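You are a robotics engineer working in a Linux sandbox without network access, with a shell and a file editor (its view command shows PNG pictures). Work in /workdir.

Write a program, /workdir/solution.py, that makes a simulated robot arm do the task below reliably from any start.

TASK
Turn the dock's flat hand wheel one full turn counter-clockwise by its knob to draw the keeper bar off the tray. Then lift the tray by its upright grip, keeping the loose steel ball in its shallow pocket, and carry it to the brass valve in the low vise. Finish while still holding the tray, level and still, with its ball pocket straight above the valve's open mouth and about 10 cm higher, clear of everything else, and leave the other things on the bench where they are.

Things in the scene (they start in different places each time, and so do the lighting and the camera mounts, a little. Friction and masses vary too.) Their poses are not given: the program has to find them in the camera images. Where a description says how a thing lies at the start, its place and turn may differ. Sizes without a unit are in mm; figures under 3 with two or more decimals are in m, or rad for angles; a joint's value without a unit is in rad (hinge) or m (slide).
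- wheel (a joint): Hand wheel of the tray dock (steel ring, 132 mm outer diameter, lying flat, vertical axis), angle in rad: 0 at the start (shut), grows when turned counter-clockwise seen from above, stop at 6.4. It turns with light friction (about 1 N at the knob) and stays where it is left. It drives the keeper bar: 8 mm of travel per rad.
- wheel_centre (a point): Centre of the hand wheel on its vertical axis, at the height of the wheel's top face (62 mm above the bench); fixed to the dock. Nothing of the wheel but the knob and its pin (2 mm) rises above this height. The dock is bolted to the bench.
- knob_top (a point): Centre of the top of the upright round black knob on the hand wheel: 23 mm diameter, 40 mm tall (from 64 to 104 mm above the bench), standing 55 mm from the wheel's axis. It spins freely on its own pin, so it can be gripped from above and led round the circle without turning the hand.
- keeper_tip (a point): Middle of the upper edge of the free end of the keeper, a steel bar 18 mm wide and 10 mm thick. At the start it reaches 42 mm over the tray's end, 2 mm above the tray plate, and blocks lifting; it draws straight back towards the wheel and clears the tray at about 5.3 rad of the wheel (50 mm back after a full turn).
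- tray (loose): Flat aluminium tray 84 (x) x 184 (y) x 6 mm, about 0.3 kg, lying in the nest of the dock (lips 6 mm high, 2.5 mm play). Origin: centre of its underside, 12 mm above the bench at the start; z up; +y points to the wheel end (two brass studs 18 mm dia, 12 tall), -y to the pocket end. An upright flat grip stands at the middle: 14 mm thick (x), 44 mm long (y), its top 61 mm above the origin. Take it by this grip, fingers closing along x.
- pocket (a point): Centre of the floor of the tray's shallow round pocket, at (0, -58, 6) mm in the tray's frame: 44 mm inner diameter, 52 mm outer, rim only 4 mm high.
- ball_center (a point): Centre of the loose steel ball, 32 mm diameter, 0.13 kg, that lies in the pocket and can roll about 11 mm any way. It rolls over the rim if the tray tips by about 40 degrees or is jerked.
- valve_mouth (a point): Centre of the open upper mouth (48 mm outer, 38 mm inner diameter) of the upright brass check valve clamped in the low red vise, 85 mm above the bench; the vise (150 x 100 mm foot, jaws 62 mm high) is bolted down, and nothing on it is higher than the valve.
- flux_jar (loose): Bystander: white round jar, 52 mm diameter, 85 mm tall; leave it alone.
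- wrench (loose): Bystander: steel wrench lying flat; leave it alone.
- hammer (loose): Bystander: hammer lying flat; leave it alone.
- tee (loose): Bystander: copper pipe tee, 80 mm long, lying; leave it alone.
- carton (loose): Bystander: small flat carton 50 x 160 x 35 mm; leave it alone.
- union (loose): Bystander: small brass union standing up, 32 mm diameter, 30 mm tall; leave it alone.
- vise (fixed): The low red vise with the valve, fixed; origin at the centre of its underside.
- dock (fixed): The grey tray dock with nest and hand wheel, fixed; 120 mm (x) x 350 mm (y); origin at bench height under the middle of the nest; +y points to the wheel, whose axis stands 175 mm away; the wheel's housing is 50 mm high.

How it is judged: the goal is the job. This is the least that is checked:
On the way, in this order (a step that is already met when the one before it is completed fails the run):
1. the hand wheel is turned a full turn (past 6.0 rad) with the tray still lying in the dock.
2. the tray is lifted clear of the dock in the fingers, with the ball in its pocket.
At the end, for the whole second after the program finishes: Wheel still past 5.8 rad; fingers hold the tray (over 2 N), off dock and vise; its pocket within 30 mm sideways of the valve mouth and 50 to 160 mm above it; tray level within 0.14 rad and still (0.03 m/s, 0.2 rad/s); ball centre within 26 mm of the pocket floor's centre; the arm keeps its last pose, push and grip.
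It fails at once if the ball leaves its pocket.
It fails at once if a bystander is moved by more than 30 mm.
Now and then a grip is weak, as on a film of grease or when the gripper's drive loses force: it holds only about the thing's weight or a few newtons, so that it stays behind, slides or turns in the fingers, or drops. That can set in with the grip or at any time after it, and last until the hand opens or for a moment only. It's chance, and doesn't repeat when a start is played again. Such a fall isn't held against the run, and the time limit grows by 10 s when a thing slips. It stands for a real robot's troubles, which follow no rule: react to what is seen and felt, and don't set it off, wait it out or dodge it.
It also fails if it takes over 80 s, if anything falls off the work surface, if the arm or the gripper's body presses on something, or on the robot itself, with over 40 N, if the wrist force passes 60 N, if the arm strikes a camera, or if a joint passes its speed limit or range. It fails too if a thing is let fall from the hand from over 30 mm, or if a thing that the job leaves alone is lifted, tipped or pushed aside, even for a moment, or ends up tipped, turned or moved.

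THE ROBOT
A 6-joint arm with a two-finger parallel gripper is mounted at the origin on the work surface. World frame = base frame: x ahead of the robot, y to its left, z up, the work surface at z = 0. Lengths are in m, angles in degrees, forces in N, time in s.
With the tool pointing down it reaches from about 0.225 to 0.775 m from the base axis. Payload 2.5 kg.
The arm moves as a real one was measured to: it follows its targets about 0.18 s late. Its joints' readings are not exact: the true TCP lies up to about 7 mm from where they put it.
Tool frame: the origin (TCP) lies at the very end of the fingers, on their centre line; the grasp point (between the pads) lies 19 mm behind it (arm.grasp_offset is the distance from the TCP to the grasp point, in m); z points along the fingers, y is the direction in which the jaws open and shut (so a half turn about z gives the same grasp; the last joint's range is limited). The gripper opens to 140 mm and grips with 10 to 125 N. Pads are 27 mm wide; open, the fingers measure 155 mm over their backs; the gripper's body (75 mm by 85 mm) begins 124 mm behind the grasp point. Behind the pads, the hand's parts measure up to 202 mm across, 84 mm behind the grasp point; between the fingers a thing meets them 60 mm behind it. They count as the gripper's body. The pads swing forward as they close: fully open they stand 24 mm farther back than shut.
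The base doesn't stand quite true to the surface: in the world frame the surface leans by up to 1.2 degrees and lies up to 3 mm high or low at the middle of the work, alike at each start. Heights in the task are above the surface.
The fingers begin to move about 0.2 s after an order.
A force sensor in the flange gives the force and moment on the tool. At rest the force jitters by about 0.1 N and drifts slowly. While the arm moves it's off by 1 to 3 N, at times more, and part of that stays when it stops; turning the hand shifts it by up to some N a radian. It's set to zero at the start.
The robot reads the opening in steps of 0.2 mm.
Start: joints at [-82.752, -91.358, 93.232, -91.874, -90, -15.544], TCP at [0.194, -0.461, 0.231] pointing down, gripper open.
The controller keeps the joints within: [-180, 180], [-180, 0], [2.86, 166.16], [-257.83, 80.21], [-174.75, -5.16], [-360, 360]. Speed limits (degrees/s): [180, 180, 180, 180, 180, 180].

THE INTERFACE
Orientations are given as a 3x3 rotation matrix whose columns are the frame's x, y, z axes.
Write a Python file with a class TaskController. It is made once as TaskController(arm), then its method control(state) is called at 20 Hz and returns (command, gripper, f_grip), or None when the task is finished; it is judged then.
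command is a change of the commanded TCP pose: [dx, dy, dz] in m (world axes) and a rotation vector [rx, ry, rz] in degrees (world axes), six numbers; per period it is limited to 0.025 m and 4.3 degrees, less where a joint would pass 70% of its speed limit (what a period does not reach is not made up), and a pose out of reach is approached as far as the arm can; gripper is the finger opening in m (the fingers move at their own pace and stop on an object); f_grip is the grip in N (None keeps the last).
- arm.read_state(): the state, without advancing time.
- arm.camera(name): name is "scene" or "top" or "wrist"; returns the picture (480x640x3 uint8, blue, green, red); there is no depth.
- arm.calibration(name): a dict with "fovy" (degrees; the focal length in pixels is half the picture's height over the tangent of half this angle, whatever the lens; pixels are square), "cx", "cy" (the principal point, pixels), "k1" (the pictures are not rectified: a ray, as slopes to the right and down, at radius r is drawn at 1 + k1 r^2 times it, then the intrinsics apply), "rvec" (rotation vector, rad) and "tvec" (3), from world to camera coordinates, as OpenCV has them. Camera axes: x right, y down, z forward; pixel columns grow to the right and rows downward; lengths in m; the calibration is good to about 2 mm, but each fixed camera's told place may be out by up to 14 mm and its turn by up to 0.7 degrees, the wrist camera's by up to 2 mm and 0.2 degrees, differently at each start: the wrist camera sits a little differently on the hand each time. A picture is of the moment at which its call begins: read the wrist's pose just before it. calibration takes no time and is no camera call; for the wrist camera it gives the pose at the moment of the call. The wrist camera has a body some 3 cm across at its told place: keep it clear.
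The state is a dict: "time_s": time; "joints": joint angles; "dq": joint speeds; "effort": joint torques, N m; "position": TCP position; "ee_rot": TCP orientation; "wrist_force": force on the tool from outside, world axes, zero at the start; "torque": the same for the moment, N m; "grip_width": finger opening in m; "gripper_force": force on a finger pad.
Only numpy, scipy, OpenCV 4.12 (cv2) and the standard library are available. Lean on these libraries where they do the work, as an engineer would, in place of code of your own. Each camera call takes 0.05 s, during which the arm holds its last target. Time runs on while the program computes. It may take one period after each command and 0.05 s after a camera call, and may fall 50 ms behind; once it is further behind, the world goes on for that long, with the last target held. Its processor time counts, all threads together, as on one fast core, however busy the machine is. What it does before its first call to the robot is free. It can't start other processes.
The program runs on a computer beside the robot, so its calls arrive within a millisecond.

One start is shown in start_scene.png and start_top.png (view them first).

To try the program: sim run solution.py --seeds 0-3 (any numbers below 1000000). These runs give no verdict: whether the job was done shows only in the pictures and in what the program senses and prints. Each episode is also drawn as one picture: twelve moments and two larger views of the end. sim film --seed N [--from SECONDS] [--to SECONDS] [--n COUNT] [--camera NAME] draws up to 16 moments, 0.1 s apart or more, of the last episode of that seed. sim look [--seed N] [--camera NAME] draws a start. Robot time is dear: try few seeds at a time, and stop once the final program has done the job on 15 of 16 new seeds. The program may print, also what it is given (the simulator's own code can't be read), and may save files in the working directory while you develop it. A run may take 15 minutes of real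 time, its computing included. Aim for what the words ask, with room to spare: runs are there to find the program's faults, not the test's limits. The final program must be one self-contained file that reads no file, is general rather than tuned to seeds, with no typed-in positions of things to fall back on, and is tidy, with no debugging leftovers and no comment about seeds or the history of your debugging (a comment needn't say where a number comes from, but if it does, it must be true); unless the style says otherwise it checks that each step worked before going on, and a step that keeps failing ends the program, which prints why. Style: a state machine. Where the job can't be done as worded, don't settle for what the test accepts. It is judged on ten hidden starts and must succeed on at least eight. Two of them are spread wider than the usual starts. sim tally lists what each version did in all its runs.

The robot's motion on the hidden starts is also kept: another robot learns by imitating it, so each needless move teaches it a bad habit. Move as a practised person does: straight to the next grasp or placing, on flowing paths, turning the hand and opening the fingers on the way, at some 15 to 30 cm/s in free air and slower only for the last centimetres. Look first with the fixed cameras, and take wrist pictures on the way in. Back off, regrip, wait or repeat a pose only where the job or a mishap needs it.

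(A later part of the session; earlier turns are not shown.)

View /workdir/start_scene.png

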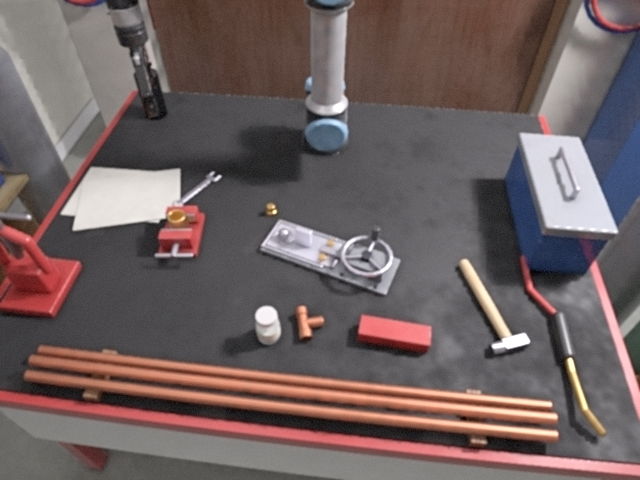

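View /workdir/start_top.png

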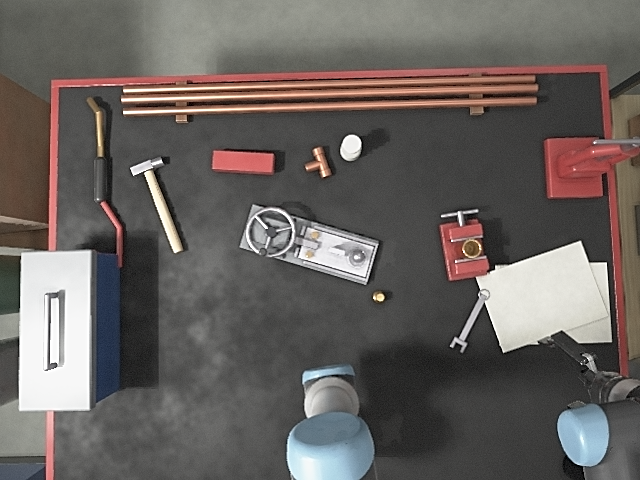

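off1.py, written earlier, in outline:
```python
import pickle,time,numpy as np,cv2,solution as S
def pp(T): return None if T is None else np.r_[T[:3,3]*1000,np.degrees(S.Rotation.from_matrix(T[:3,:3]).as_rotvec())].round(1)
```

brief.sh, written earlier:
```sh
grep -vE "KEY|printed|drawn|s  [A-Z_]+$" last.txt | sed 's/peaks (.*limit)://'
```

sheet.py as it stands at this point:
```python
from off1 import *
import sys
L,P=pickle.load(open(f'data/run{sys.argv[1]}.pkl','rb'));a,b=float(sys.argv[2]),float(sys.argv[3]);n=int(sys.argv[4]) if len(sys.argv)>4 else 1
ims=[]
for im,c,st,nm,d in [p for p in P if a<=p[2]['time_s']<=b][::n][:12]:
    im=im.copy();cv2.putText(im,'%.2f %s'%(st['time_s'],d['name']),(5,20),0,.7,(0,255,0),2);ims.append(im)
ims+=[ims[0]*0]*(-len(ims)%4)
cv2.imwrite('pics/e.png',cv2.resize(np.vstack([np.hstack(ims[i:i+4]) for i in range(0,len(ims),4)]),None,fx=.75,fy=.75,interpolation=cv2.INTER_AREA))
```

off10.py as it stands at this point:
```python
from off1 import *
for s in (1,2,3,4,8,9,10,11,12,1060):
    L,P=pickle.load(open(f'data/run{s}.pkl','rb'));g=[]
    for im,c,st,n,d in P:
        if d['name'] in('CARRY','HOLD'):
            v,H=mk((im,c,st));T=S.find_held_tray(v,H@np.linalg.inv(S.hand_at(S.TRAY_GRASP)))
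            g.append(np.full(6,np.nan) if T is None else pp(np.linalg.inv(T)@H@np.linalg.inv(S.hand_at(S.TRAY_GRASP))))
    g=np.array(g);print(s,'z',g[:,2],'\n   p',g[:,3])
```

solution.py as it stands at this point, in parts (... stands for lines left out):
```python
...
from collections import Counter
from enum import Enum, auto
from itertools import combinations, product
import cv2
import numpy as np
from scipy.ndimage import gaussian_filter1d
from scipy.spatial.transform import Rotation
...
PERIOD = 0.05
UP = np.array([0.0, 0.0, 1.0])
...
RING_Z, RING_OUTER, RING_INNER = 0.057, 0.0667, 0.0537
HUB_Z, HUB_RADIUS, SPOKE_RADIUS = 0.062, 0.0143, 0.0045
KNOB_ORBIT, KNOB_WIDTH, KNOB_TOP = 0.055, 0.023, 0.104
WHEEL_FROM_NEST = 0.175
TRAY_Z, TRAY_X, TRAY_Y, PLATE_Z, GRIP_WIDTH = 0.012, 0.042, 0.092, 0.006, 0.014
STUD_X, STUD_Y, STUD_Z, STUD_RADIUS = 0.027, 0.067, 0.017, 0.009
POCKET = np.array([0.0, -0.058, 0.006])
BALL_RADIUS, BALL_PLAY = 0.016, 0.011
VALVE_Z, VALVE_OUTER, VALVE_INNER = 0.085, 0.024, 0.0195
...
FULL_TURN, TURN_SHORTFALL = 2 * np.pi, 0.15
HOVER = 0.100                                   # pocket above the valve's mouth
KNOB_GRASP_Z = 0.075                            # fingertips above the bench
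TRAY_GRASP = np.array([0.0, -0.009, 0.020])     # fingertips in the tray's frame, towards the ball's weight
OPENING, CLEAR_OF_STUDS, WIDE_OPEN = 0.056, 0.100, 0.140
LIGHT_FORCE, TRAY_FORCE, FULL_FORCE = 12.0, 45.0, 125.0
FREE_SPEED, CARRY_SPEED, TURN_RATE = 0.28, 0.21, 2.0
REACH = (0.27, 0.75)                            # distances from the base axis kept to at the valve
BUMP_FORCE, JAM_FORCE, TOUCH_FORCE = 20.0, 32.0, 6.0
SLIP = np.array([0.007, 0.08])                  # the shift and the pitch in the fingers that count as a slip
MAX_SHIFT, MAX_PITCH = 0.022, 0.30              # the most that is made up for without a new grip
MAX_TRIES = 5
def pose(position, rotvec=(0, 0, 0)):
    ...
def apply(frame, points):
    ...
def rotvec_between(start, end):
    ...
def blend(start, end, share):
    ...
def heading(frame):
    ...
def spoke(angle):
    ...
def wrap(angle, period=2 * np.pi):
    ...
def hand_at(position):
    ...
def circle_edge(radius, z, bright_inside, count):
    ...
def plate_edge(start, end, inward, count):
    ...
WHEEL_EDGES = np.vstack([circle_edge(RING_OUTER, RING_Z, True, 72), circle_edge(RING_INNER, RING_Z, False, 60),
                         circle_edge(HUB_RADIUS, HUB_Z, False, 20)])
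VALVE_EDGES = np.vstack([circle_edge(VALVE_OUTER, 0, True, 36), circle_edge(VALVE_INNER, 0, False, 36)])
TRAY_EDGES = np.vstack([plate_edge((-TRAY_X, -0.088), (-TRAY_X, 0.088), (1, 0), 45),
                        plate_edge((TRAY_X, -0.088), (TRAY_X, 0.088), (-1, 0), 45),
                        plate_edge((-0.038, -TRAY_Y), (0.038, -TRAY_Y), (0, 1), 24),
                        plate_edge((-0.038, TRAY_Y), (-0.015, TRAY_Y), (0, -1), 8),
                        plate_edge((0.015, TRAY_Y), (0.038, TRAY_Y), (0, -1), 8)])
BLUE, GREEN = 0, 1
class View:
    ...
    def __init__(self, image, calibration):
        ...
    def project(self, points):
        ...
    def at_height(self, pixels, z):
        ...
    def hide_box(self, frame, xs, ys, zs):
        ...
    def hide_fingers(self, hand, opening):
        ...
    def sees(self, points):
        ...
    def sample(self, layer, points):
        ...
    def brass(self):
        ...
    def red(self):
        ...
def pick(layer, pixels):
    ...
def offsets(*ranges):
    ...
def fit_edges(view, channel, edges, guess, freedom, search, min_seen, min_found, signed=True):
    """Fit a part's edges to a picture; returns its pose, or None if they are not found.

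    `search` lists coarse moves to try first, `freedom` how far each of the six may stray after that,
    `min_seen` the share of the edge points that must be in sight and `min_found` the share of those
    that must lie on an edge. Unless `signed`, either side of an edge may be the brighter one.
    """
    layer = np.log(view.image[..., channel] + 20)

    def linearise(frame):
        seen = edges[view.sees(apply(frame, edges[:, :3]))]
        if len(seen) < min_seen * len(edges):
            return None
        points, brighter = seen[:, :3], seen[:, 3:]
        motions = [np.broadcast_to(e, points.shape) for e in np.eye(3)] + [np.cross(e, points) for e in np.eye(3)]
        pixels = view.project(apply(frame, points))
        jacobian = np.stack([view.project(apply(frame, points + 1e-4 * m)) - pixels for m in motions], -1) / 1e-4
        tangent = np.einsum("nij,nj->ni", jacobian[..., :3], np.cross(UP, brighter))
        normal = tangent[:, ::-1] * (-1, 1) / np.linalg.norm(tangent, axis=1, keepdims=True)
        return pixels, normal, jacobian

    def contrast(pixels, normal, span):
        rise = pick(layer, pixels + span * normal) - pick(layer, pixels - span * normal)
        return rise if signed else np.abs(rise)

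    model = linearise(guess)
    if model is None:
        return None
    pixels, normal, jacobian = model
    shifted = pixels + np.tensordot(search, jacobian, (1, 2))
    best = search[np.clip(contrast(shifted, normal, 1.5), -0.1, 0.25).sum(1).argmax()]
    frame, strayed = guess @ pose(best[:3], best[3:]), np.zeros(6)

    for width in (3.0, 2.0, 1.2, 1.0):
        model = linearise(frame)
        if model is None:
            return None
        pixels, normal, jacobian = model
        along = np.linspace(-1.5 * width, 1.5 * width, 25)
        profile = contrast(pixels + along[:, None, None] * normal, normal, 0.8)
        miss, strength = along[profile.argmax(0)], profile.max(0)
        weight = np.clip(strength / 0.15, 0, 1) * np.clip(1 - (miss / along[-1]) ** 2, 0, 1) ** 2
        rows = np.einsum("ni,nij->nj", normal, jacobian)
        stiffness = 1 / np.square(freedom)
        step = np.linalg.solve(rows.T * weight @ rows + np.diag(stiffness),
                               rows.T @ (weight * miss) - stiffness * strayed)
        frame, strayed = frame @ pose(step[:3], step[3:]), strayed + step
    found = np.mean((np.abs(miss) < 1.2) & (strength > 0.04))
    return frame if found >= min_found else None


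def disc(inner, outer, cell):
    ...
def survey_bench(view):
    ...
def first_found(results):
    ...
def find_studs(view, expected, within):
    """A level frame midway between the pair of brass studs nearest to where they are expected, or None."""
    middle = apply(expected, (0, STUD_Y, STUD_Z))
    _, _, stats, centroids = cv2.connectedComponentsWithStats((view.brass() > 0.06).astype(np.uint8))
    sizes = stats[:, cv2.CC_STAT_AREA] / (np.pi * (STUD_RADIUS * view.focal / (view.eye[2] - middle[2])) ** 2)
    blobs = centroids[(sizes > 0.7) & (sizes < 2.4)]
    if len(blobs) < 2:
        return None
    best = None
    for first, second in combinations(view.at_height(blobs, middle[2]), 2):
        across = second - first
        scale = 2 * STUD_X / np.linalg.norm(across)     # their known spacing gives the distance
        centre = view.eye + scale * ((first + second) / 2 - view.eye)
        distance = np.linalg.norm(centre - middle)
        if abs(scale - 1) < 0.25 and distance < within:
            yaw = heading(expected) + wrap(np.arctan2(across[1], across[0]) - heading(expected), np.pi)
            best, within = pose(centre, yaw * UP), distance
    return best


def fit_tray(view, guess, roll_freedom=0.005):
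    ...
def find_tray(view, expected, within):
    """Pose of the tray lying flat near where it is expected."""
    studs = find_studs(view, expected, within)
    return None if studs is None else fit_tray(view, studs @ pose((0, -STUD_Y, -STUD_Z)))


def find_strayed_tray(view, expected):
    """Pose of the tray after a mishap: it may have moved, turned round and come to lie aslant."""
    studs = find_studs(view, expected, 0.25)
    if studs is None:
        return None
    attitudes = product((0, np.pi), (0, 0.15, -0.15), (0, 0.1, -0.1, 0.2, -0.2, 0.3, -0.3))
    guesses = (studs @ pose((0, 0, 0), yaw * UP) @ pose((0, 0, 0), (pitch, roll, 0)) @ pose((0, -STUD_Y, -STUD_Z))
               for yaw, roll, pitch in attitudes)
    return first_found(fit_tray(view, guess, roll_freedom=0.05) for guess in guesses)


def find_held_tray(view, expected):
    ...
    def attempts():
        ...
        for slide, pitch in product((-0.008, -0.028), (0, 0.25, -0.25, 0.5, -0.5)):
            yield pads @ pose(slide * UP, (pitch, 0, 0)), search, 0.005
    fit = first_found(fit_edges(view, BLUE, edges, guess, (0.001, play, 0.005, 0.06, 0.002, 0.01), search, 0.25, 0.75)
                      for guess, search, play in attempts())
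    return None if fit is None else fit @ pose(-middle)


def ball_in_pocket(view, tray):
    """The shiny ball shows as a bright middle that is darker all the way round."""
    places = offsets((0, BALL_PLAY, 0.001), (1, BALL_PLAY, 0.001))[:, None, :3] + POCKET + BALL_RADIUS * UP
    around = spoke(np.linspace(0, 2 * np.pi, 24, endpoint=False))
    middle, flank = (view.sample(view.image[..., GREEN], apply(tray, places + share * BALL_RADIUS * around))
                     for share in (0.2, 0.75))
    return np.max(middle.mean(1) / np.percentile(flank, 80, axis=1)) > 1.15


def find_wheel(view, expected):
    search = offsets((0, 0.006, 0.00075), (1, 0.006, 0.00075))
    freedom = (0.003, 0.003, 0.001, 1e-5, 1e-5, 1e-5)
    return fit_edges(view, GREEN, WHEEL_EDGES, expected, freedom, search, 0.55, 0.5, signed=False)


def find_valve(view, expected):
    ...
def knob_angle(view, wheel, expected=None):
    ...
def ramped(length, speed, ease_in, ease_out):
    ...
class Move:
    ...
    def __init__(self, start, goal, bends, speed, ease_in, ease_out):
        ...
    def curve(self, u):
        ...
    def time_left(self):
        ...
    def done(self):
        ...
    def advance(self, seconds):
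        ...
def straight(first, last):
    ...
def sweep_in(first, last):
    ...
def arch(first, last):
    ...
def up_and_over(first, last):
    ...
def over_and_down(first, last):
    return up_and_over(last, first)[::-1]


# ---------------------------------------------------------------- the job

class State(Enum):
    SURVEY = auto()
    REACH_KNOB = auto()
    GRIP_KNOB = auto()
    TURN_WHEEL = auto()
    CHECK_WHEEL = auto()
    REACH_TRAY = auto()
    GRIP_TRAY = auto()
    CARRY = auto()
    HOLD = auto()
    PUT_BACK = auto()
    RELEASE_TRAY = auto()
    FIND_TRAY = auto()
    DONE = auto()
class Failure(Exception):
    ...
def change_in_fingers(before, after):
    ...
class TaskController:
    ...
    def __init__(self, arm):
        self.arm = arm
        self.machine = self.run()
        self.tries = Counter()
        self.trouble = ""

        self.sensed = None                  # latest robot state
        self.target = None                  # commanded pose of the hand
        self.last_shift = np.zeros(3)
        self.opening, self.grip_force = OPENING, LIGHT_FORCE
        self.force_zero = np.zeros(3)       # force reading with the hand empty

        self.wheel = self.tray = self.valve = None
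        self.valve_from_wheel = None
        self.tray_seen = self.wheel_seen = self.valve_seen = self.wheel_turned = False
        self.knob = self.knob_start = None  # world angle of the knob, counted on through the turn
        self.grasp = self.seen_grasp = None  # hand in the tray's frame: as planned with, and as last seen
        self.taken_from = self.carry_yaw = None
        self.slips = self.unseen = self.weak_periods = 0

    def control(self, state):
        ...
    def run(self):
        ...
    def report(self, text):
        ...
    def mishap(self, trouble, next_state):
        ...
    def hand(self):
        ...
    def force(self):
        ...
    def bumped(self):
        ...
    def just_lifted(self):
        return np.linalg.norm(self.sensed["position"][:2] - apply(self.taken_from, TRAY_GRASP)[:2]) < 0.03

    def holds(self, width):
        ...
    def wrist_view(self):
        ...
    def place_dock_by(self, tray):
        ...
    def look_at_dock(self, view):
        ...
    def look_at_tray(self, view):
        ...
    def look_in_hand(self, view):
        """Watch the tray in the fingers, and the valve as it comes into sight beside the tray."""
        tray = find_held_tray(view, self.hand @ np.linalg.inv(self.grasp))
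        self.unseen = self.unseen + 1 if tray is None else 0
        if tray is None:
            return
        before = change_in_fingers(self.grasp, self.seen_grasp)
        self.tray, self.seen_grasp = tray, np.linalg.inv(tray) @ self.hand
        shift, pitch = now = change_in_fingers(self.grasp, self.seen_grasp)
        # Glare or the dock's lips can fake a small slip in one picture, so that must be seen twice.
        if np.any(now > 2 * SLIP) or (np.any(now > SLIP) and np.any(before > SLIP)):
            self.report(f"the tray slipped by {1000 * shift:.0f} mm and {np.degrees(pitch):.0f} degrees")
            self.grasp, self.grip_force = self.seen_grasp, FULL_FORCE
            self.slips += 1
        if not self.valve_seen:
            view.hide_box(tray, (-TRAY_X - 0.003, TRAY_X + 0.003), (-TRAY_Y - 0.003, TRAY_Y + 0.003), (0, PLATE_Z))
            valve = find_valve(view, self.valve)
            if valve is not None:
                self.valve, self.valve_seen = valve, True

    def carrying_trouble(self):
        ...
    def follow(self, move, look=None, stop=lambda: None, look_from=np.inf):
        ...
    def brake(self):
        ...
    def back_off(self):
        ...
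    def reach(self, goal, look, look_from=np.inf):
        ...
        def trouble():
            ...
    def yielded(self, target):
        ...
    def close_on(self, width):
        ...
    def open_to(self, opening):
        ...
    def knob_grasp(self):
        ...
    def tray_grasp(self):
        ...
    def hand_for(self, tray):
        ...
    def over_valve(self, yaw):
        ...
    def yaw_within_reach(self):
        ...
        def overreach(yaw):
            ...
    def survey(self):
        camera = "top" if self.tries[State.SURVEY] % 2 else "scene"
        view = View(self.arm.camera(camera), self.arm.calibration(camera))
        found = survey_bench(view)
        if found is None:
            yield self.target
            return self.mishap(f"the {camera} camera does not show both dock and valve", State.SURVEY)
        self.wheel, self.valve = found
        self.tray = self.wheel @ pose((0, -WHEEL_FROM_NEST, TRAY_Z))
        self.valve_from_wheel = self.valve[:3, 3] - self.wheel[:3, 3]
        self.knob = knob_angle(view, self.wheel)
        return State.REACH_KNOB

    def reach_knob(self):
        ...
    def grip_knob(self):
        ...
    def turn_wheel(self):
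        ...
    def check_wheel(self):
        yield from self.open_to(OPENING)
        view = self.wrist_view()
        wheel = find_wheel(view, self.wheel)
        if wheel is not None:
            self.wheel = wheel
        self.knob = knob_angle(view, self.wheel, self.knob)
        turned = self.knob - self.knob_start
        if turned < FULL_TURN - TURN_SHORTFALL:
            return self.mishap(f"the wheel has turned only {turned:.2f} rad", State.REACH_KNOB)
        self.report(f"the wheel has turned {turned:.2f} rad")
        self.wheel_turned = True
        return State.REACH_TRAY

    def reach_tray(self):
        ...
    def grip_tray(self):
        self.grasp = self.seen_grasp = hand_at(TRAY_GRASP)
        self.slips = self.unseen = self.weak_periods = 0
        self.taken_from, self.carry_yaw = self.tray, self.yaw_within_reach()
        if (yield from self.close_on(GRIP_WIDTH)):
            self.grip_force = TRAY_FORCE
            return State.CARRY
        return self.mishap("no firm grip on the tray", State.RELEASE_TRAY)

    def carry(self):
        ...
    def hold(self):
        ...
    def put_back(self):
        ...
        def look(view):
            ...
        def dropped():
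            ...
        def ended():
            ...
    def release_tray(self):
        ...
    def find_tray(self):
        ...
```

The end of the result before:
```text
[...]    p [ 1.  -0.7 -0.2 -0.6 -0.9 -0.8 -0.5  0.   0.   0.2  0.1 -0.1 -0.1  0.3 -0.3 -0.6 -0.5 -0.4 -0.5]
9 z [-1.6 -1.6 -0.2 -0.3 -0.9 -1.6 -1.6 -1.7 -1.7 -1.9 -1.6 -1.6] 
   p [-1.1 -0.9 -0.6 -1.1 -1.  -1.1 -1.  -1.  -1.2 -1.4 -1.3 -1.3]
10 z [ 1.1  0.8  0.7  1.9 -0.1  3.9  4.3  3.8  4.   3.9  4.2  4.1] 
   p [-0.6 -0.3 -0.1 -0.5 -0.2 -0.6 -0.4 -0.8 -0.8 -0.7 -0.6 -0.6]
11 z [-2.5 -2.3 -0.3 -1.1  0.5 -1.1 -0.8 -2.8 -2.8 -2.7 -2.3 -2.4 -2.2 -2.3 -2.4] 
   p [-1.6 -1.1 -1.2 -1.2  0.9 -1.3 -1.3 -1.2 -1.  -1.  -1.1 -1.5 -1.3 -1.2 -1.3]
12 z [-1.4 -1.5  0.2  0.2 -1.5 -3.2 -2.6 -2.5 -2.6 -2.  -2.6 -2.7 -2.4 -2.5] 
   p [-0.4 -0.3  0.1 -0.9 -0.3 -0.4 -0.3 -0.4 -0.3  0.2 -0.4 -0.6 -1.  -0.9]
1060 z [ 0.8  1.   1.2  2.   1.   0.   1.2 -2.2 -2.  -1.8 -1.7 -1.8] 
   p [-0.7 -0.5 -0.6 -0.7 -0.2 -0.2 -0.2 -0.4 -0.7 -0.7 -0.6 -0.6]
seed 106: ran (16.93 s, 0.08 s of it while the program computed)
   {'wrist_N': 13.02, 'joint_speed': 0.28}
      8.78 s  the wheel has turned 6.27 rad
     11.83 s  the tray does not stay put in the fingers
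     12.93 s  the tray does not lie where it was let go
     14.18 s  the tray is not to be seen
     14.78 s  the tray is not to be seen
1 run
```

```bash
cd /workdir; export OPENBLAS_NUM_THREADS=1; python3 - <<'E'
s=open('solution.py').read()
s=s.replace('''        before = change_in_fingers(self.grasp, self.seen_grasp)
        self.tray, self.seen_grasp = tray, np.linalg.inv(tray) @ self.hand
''','''        seen = np.linalg.inv(tray) @ self.hand
        if seen[2, 3] < self.grasp[2, 3] - 0.005:   # the tray cannot slide upwards: these are the dock's edges
            return
        before = change_in_fingers(self.grasp, self.seen_grasp)
        self.tray, self.seen_grasp = tray, seen
''')
open('solution.py','w').write(s)
E
sed 's/^    return frame if found >= min_found else None/    print("   found",round(found,2),len(miss),"weak",np.mean(strength<=.04).round(2),"far",np.mean(abs(miss)>=1.2).round(2));return frame if found >= min_found else None/' solution.py > soldbg.py
cat > off11.py <<'E'
from off1 import *
import soldbg as D
L,P=pickle.load(open('data/run106.pkl','rb'));ims=[]
for im,c,st,n,d in P:
    if d['name'] in('RELEASE_TRAY','FIND_TRAY','REACH_KNOB','REACH_TRAY'):
        v,H=mk((im,c,st));T=[d for st,d in L if 'taken_from' in d][0]['taken_from']
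        _,_,stats,ce=cv2.connectedComponentsWithStats((v.brass()>.06).astype(np.uint8));m=S.apply(T,(0,.067,.017))
        sz=stats[1:,4]/(np.pi*(.009*v.focal/(v.eye[2]-m[2]))**2)
        F=S.find_studs(v,T,.25);print(d['name'],sz[sz>.15].round(2),None if F is None else pp(np.linalg.inv(T)@F@S.pose((0,-.067,-.017))))
        if F is not None:R=D.fit_tray(v,F@S.pose((0,-.067,-.017)),.05);print('   ',None if R is None else pp(np.linalg.inv(T)@R))
        if d['name'] in('RELEASE_TRAY','FIND_TRAY'):
            im=im.copy();im[v.brass()>.06]=(0,0,255);ims.append(im)
cv2.imwrite('pics/e.png',np.hstack(ims))
E
python3 off11.py
```

View /workdir/pics/e.png

```text
REACH_KNOB [2.5  0.85] None
REACH_KNOB [2.94 0.97 0.81] [-0.4 -0.8  0.1 -2.   0.  -0.7]
   found 0.99 97 weak 0.01 far 0.0
    [-0.6 -0.   3.8 -1.8  0.  -0.4]
REACH_KNOB [2.78 0.75 0.53 0.57] None
REACH_KNOB [1.08 0.97] [ 1.1 -1.4  2.8 -2.   0.  -0.3]
   found 1.0 88 weak 0.0 far 0.0
    [ 1.8  0.3  3.2 -1.6 -0.7 -0.3]
REACH_KNOB [1.03 1.14] [ 1.7 -1.3  2.8 -2.   0.  -0.3]
   found 0.92 64 weak 0.0 far 0.08
    [ 1.9  0.1  5.2 -1.7 -0.8 -0.4]
REACH_KNOB [1.18 1.1 ] [ 1.8 -1.1  2.9 -2.   0.  -0.3]
   found 0.92 50 weak 0.0 far 0.08
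    [ 2.5  0.2  5.  -1.5 -1.3 -0. ]
REACH_KNOB [1.22 1.11] [ 1.7 -0.9  3.2 -2.   0.  -0.3]
   found 0.91 44 weak 0.0 far 0.09
    [ 2.3  0.4  5.3 -1.5 -1.2 -0.2]
REACH_TRAY [1.12 1.26] [ 2.  -0.9  2.7 -2.   0.  -0.2]
   found 0.92 40 weak 0.0 far 0.08
    [ 2.5  0.2  5.2 -1.8 -1.1 -0.1]
REACH_TRAY [1.11 1.23] [ 1.9 -1.   2.9 -2.   0.  -0.2]
   found 0.91 43 weak 0.0 far 0.09
    [ 2.2  0.3  5.6 -1.6 -1.2 -0.3]
REACH_TRAY [1.09 0.98] [ 1.1 -1.3  4.7 -2.   0.  -0.4]
   found 0.9 62 weak 0.0 far 0.1
    [ 2.2  0.1  1.1 -1.9 -0.5 -0.3]
REACH_TRAY [0.84 0.84] [ 0.2 -1.5  4.8 -2.   0.  -0.6]
   found 1.0 94 weak 0.0 far 0.0
    [ 1.5  0.7 -0.8 -1.9 -0.1 -0.3]
REACH_TRAY [0.73 0.76] [ 0.2 -1.   3.6 -2.   0.  -0.2]
   found 1.0 103 weak 0.0 far 0.0
    [ 0.5 -0.6  1.1 -0.2  0.3 -0.2]
REACH_TRAY [0.61 0.49] None
RELEASE_TRAY [0.58 0.58] None
FIND_TRAY [0.75 0.51] None
FIND_TRAY [0.67 0.79 0.46] None
FIND_TRAY [0.82 0.77 0.27] [-0.7 -2.   2.5 -2.   0.   0.3]
   found 0.99 130 weak 0.0 far 0.01
    [-0.7 -1.6  1.6 -1.6 -4.9 -0. ]
```

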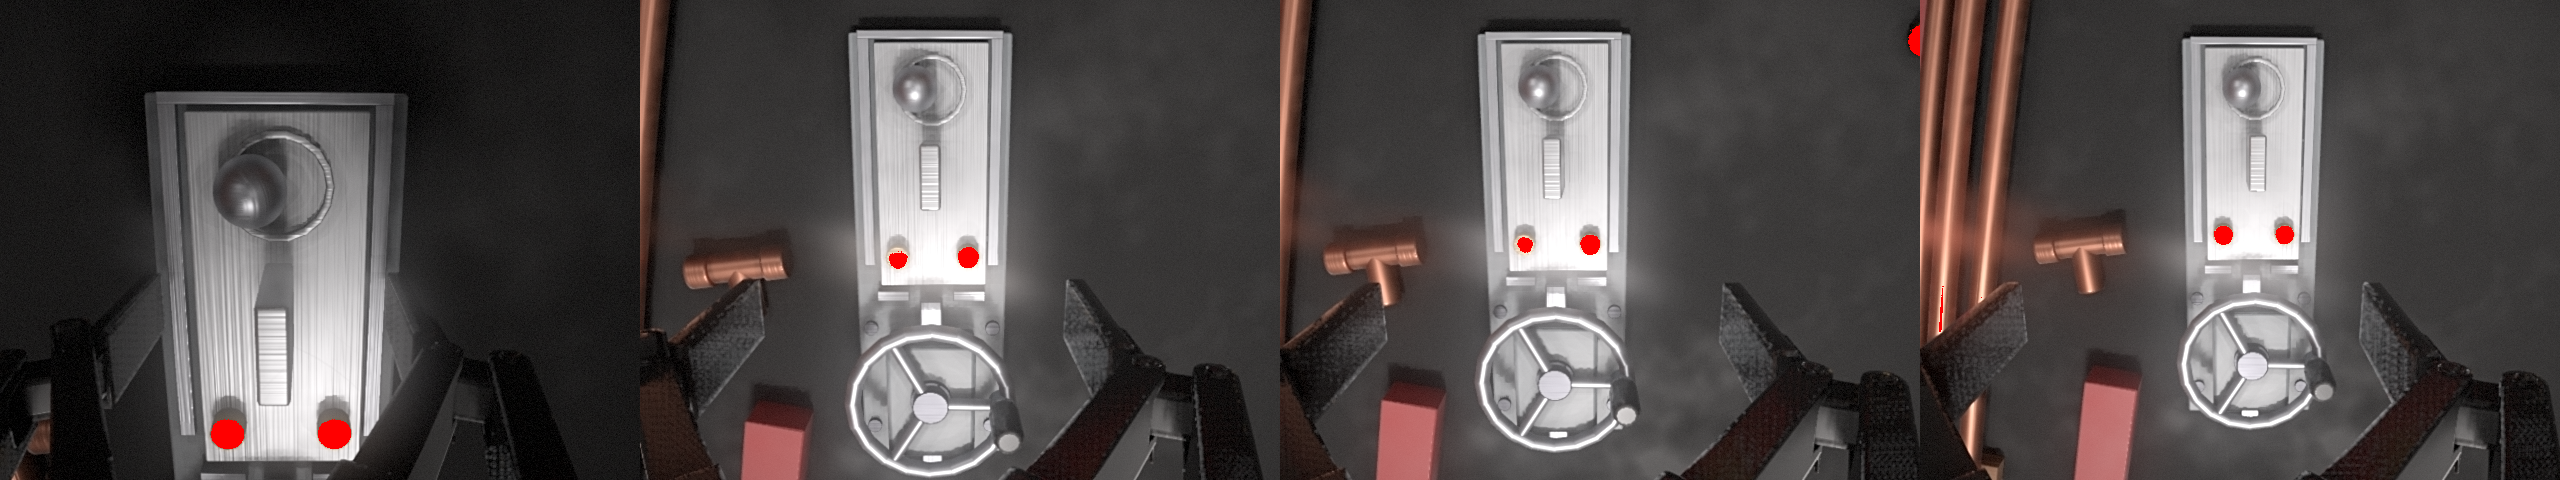

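```bash
cd /workdir; export OPENBLAS_NUM_THREADS=1; python3 - <<'E'
s=open('solution.py').read()
a=s.index("    sizes = stats[");b=s.index("    if len(blobs) < 2")
s=s[:a]+'''    radius = STUD_RADIUS * view.focal / apply(view.from_world, middle)[2]
    sizes = stats[:, cv2.CC_STAT_AREA] / (np.pi * radius ** 2)
    extents = stats[:, [cv2.CC_STAT_WIDTH, cv2.CC_STAT_HEIGHT]]
    blobs = centroids[(sizes > 0.4) & (sizes < 2.4) & (extents.min(1) > 0.65 * extents.max(1))]
'''+s[b:]
s=s.replace("roll_freedom=0.05)","roll_freedom=0.015)")
open('solution.py','w').write(s)
E
sed 's/^    return np.max(middle.mean(1) \/ np.percentile(flank, 80, axis=1)) > 1.15/    return np.max(middle.mean(1) \/ np.percentile(flank, 80, axis=1))/' solution.py > soldbg.py
cat > off12.py <<'E'
from off1 import *
import soldbg as D
for s in (1,2,3,4,5,6,7,8,9,10,11,12,106,1060):
    L,P=pickle.load(open(f'data/run{s}.pkl','rb'));T=[d for st,d in L if 'taken_from' in d][0]['taken_from'];o=[];e=[];b=[];x=[]
    t1=[st['time_s'] for st,d in L if 'taken_from' in d][0]
    for im,c,st,n,d in P[1:]:
        v,H=mk((im,c,st))
        if st['time_s']<t1:
            R=S.find_tray(v,T,.06);o.append('.' if R is None else '#')
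            if R is not None:e.append(np.abs(pp(np.linalg.inv(T)@R)))
        elif d['name'] in('RELEASE_TRAY','FIND_TRAY'):
            R=S.find_strayed_tray(v,T);x.append(None if R is None else (pp(np.linalg.inv(T)@R),round(float(D.ball_in_pocket(v,R)),2)))
        elif d['name'] in('HOLD','CARRY'): b.append(D.ball_in_pocket(v,H@np.linalg.inv(d['seen_grasp'])))
    print(s,''.join(o),np.max(e,0),'ball %.2f %.2f'%(min(b),np.median(b)),*x)
E
python3 off12.py
```

```text
Traceback (most recent call last):
  File "/workdir/off12.py", line 4, in <module>
    L,P=pickle.load(open(f'data/run{s}.pkl','rb'));T=[d for st,d in L if 'taken_from' in d][0]['taken_from'];o=[];e=[];b=[];x=[]
                                                     ~~~~~~~~~~~~~~~~~~~~~~~~~~~~~~~~~~~~~~^^^
IndexError: list index out of range
```

```bash
cd /workdir; export OPENBLAS_NUM_THREADS=1; sed -i "s/if 'taken_from' in d\]\[0\]\['taken_from'\]/if d['name']=='GRIP_TRAY'][0]['tray']/; s/if 'taken_from' in d\]/if d['name']=='GRIP_TRAY']/" off12.py; python3 off12.py
```

```text
1 .##################. [2.4 0.7 2.4 0.8 0.1 0.2] ball 1.17 1.42
2 .############# [2.1 1.7 3.1 1.7 0.2 0.5] ball 1.22 1.29 None
3 ############## [11.5  3.9 30.5  1.   0.2  0.3] ball 1.06 1.47 (array([-25. , -33.8,   7.1,  -0.8,  -0.8,  -2.6]), 1.71)
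4 .############. [2.7 0.8 2.7 0.6 0.2 0.3] ball 1.37 1.46
5 ..############ [1.6 0.8 1.8 1.1 0.  0.2] ball 1.44 1.64 (array([-0.2, -2.3,  0.8, -0.4,  0.1, -0. ]), 1.89)
6 ..################# [2.1 0.6 2.3 0.6 0.  0.2] ball 1.38 1.48 (array([-0.2,  0.1, -0.1,  0.1, -0.2,  0. ]), 1.51)
7 ..############# [2.7 1.  2.1 0.7 0.1 0.2] ball 1.11 1.44 (array([ 2.5, -0. , -1.5,  1.2,  0.1,  0.1]), 1.54)
8 ...##########. [1.9 2.2 2.6 1.8 0.1 0.3] ball 1.33 1.42 None
9 ..############ [2.1 1.4 4.  1.4 0.1 0.3] ball 1.00 1.28
10 ..###########. [2.4 0.7 2.3 0.8 0.1 0.1] ball 1.43 1.65
11 ############## [2.  4.3 5.2 1.7 0.1 0.5] ball 1.33 1.43
12 ..###########. [2.4 1.2 3.4 2.2 0.1 0.4] ball 1.29 1.33
106 .############# [2.2 0.7 6.8 1.9 0.1 0.4] ball 1.62 1.62 (array([-1. ,  0.2, -0.6, -0.5,  1.2, -0. ]), 1.78) (array([-0.7, -1.4,  0.4, -0.6,  1.1, -0.1]), 1.61) (array([-0.7, -1.3,  0.7, -1.1,  1.1, -0.1]), 1.72) (array([-0.9, -1.7,  0.9, -0.8, -0.9, -0.1]), 1.67)
1060 .############# [2.3 0.6 6.8 2.2 0.2 0.4] ball 1.38 1.52
```

```bash
cd /workdir; export OPENBLAS_NUM_THREADS=1; python3 - <<'E'
s=open('solution.py').read()
s=s.replace('''    """Pose of the tray lying flat near where it is expected."""
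    studs = find_studs(view, expected, within)
    return None if studs is None else fit_tray(view, studs @ pose((0, -STUD_Y, -STUD_Z)))
''','''    """Pose of the tray lying flat near where it is expected, and at about that height."""
    studs = find_studs(view, expected, within)
    tray = None if studs is None else fit_tray(view, studs @ pose((0, -STUD_Y, -STUD_Z)))
    return tray if tray is not None and abs(tray[2, 3] - expected[2, 3]) < 0.018 else None
''')
a=s.index("def ball_in_pocket");b=s.index("def find_wheel")
s=s[:a]+'''def ball_in_pocket(view, tray):
    """The shiny ball's flank is darker, all the way round, than its own middle or the plate beside it."""
    places = offsets((0, BALL_PLAY, 0.001), (1, BALL_PLAY, 0.001))[:, None, :3] + POCKET + BALL_RADIUS * UP
    around = spoke(np.linspace(0, 2 * np.pi, 24, endpoint=False))
    middle, flank, plate = (view.sample(view.image[..., GREEN], apply(tray, points)) for points in (
        places + 0.2 * BALL_RADIUS * around, places + 0.75 * BALL_RADIUS * around, POCKET + 0.031 * around))
    return np.max(np.maximum(middle.mean(1), np.median(plate)) / np.percentile(flank, 80, axis=1)) > 1.15


'''+s[b:]
open('solution.py','w').write(s)
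E
sed 's/axis=1)) > 1.15/axis=1))/' solution.py > soldbg.py; python3 off12.py | cut -c1-90
python3 - <<'E'
# negative check: the empty pocket, cut from the earlier drop pictures, is not in the logs any more; use bare plate instead
from off1 import *
import soldbg as D
for s in (9,11,12,1060):
    L,P=pickle.load(open(f'data/run{s}.pkl','rb'));im,c,st,n,d=[p for p in P if p[4]['name']=='REACH_TRAY'][3];v,H=mk((im,c,st))
    print(s,round(D.ball_in_pocket(v,d['tray']),2),round(D.ball_in_pocket(v,d['tray']@S.pose((0,.095,-.016))),2))
E
awk 'length>120' solution.py; md5sum solution.py; sim run solution.py --seeds 200-207 > last.txt; cp last.txt final1.txt; bash brief.sh; grep drawn last.txt | head -1
```

```text
1 .##################. [2.4 0.7 2.4 0.8 0.1 0.2] ball 1.27 1.42
2 .############# [2.1 1.7 3.1 1.7 0.2 0.5] ball 1.30 1.38 None
3 .############# [2.5 0.7 1.9 1.  0.2 0.3] ball 1.22 1.69 (array([-25. , -33.8,   7.1,  -0
4 .############. [2.7 0.8 2.7 0.6 0.2 0.3] ball 1.43 1.52
5 ..############ [1.6 0.8 1.8 1.1 0.  0.2] ball 1.53 1.67 (array([-0.2, -2.3,  0.8, -0.4, 
6 ..################# [2.1 0.6 2.3 0.6 0.  0.2] ball 1.38 1.48 (array([-0.2,  0.1, -0.1,  
7 ..############# [2.7 1.  2.1 0.7 0.1 0.2] ball 1.39 1.47 (array([ 2.5, -0. , -1.5,  1.2,
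8 ...##########. [1.9 2.2 2.6 1.8 0.1 0.3] ball 1.33 1.42 None
9 ..############ [2.1 1.4 4.  1.4 0.1 0.3] ball 1.24 1.35
10 ..###########. [2.4 0.7 2.3 0.8 0.1 0.1] ball 1.43 1.65
11 ############## [2.  4.3 5.2 1.7 0.1 0.5] ball 1.33 1.43
12 ..###########. [2.4 1.2 3.4 2.2 0.1 0.4] ball 1.29 1.33
106 .############# [2.2 0.7 6.8 1.9 0.1 0.4] ball 1.62 1.62 (array([-1. ,  0.2, -0.6, -0.5
1060 .############# [2.3 0.6 6.8 2.2 0.2 0.4] ball 1.47 1.59
9 1.42 1.01
11 1.6 1.05
12 1.57 1.04
1060 1.72 1.01
8b23554d883bad322d3eeb894bcd1536  solution.py
seed 200: ran (15.59 s, 0.09 s of it while the program computed)
   {'wrist_N': 28.68, 'joint_speed': 0.37}
      8.89 s  the wheel has turned 6.27 rad
     14.24 s  done: pocket 98 mm above the valve, 2 mm aside, tilt 1.6 degrees
seed 201: ran (15.7 s, 0.1 s of it while the program computed)
   {'wrist_N': 28.2, 'joint_speed': 0.41}
      8.70 s  the wheel has turned 6.26 rad
     14.35 s  done: pocket 101 mm above the valve, 1 mm aside, tilt 0.6 degrees
seed 202: ran (15.86 s, 0.11 s of it while the program computed)
   {'wrist_N': 21.54, 'joint_speed': 0.37}
      8.86 s  the wheel has turned 6.28 rad
     14.51 s  done: pocket 99 mm above the valve, 1 mm aside, tilt 0.6 degrees
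seed 203: ran (15.05 s, 0.1 s of it while the program computed)
   {'wrist_N': 12.82, 'joint_speed': 0.37}
      8.60 s  the wheel has turned 6.26 rad
     13.70 s  done: pocket 100 mm above the valve, 1 mm aside, tilt 1.0 degrees
seed 204: ran (16.77 s, 0.07 s of it while the program computed)
   {'wrist_N': 16.82, 'joint_speed': 0.3}
      9.22 s  the wheel has turned 6.30 rad
     15.42 s  done: pocket 99 mm above the valve, 1 mm aside, tilt 0.3 degrees
seed 205: ran (15.87 s, 0.07 s of it while the program computed)
   {'wrist_N': 24.23, 'joint_speed': 0.32}
      8.67 s  the wheel has turned 6.27 rad
     14.52 s  done: pocket 97 mm above the valve, 2 mm aside, tilt 0.5 degrees
seed 206: ran (15.67 s, 0.07 s of it while the program computed)
   {'wrist_N': 14.93, 'joint_speed': 0.32}
      8.97 s  the wheel has turned 6.29 rad
     14.32 s  done: pocket 100 mm above the valve, 1 mm aside, tilt 1.4 degrees
seed 207: ran (16.67 s, 0.07 s of it while the program computed)
   {'wrist_N': 29.09, 'joint_speed': 0.37}
      8.92 s  the wheel has turned 6.29 rad
     15.32 s  done: pocket 99 mm above the valve, 2 mm aside, tilt 0.8 degrees
8 run
seed 200 drawn, picture: /workdir/pics/film_63_200.png
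```

```bash
cd /workdir; sim run solution.py --seeds 208-215 > last.txt; cp last.txt final2.txt; bash brief.sh; python3 - <<'E'
import re,cv2,numpy as np
fs=re.findall(r'picture: (\S+)',open('final1.txt').read()+open('final2.txt').read())
ims=[]
for f in fs:
    im=cv2.resize(cv2.imread(f)[675:],None,fx=.55,fy=.55,interpolation=cv2.INTER_AREA);cv2.putText(im,f[-7:-4],(5,240),0,.7,(0,255,0),2);ims.append(im)
ims+=[ims[0]*0]*2
cv2.imwrite('pics/e.png',np.vstack([np.hstack(ims[i:i+3]) for i in range(0,18,3)]))
E
```

View /workdir/pics/e.png

```text
seed 208: ran (16.3 s, 0.1 s of it while the program computed)
   {'wrist_N': 12.62, 'joint_speed': 0.36}
      8.90 s  the wheel has turned 6.27 rad
     14.95 s  done: pocket 99 mm above the valve, 1 mm aside, tilt 0.9 degrees
seed 209: ran (16.55 s, 0.1 s of it while the program computed)
   {'wrist_N': 12.9, 'joint_speed': 0.35}
      9.05 s  the wheel has turned 6.30 rad
     15.20 s  done: pocket 99 mm above the valve, 1 mm aside, tilt 0.3 degrees
seed 210: ran (14.89 s, 0.09 s of it while the program computed)
   {'wrist_N': 12.03, 'joint_speed': 0.29}
      8.39 s  the wheel has turned 6.27 rad
     13.54 s  done: pocket 100 mm above the valve, 2 mm aside, tilt 1.9 degrees
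seed 211: ran (15.89 s, 0.09 s of it while the program computed)
   {'wrist_N': 17.11, 'joint_speed': 0.37}
      8.74 s  the wheel has turned 6.26 rad
     14.54 s  done: pocket 100 mm above the valve, 1 mm aside, tilt 0.4 degrees
seed 212: ran (17.37 s, 0.07 s of it while the program computed)
   {'wrist_N': 24.87, 'joint_speed': 0.4}
      8.78 s  the wheel has turned 6.27 rad
     11.53 s  the tray is not to be seen in the fingers
     16.02 s  done: pocket 99 mm above the valve, 1 mm aside, tilt 0.1 degrees
seed 213: ran (18.37 s, 0.07 s of it while the program computed)
   {'wrist_N': 11.25, 'joint_speed': 0.36}
      8.97 s  the wheel has turned 6.31 rad
     11.92 s  the tray slipped by 18 mm and 1 degrees
     12.02 s  the tray does not stay put in the fingers
     14.92 s  the tray slipped by 14 mm and 1 degrees
     17.02 s  done: pocket 99 mm above the valve, 1 mm aside, tilt 1.0 degrees
seed 214: ran (14.97 s, 0.07 s of it while the program computed)
   {'wrist_N': 11.85, 'joint_speed': 0.33}
      8.47 s  the wheel has turned 6.29 rad
     13.62 s  done: pocket 102 mm above the valve, 1 mm aside, tilt 0.6 degrees
seed 215: ran (15.52 s, 0.07 s of it while the program computed)
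   {'wrist_N': 16.16, 'joint_speed': 0.32}
      8.77 s  the wheel has turned 6.30 rad
     14.17 s  done: pocket 99 mm above the valve, 1 mm aside, tilt 0.1 degrees
8 run
```

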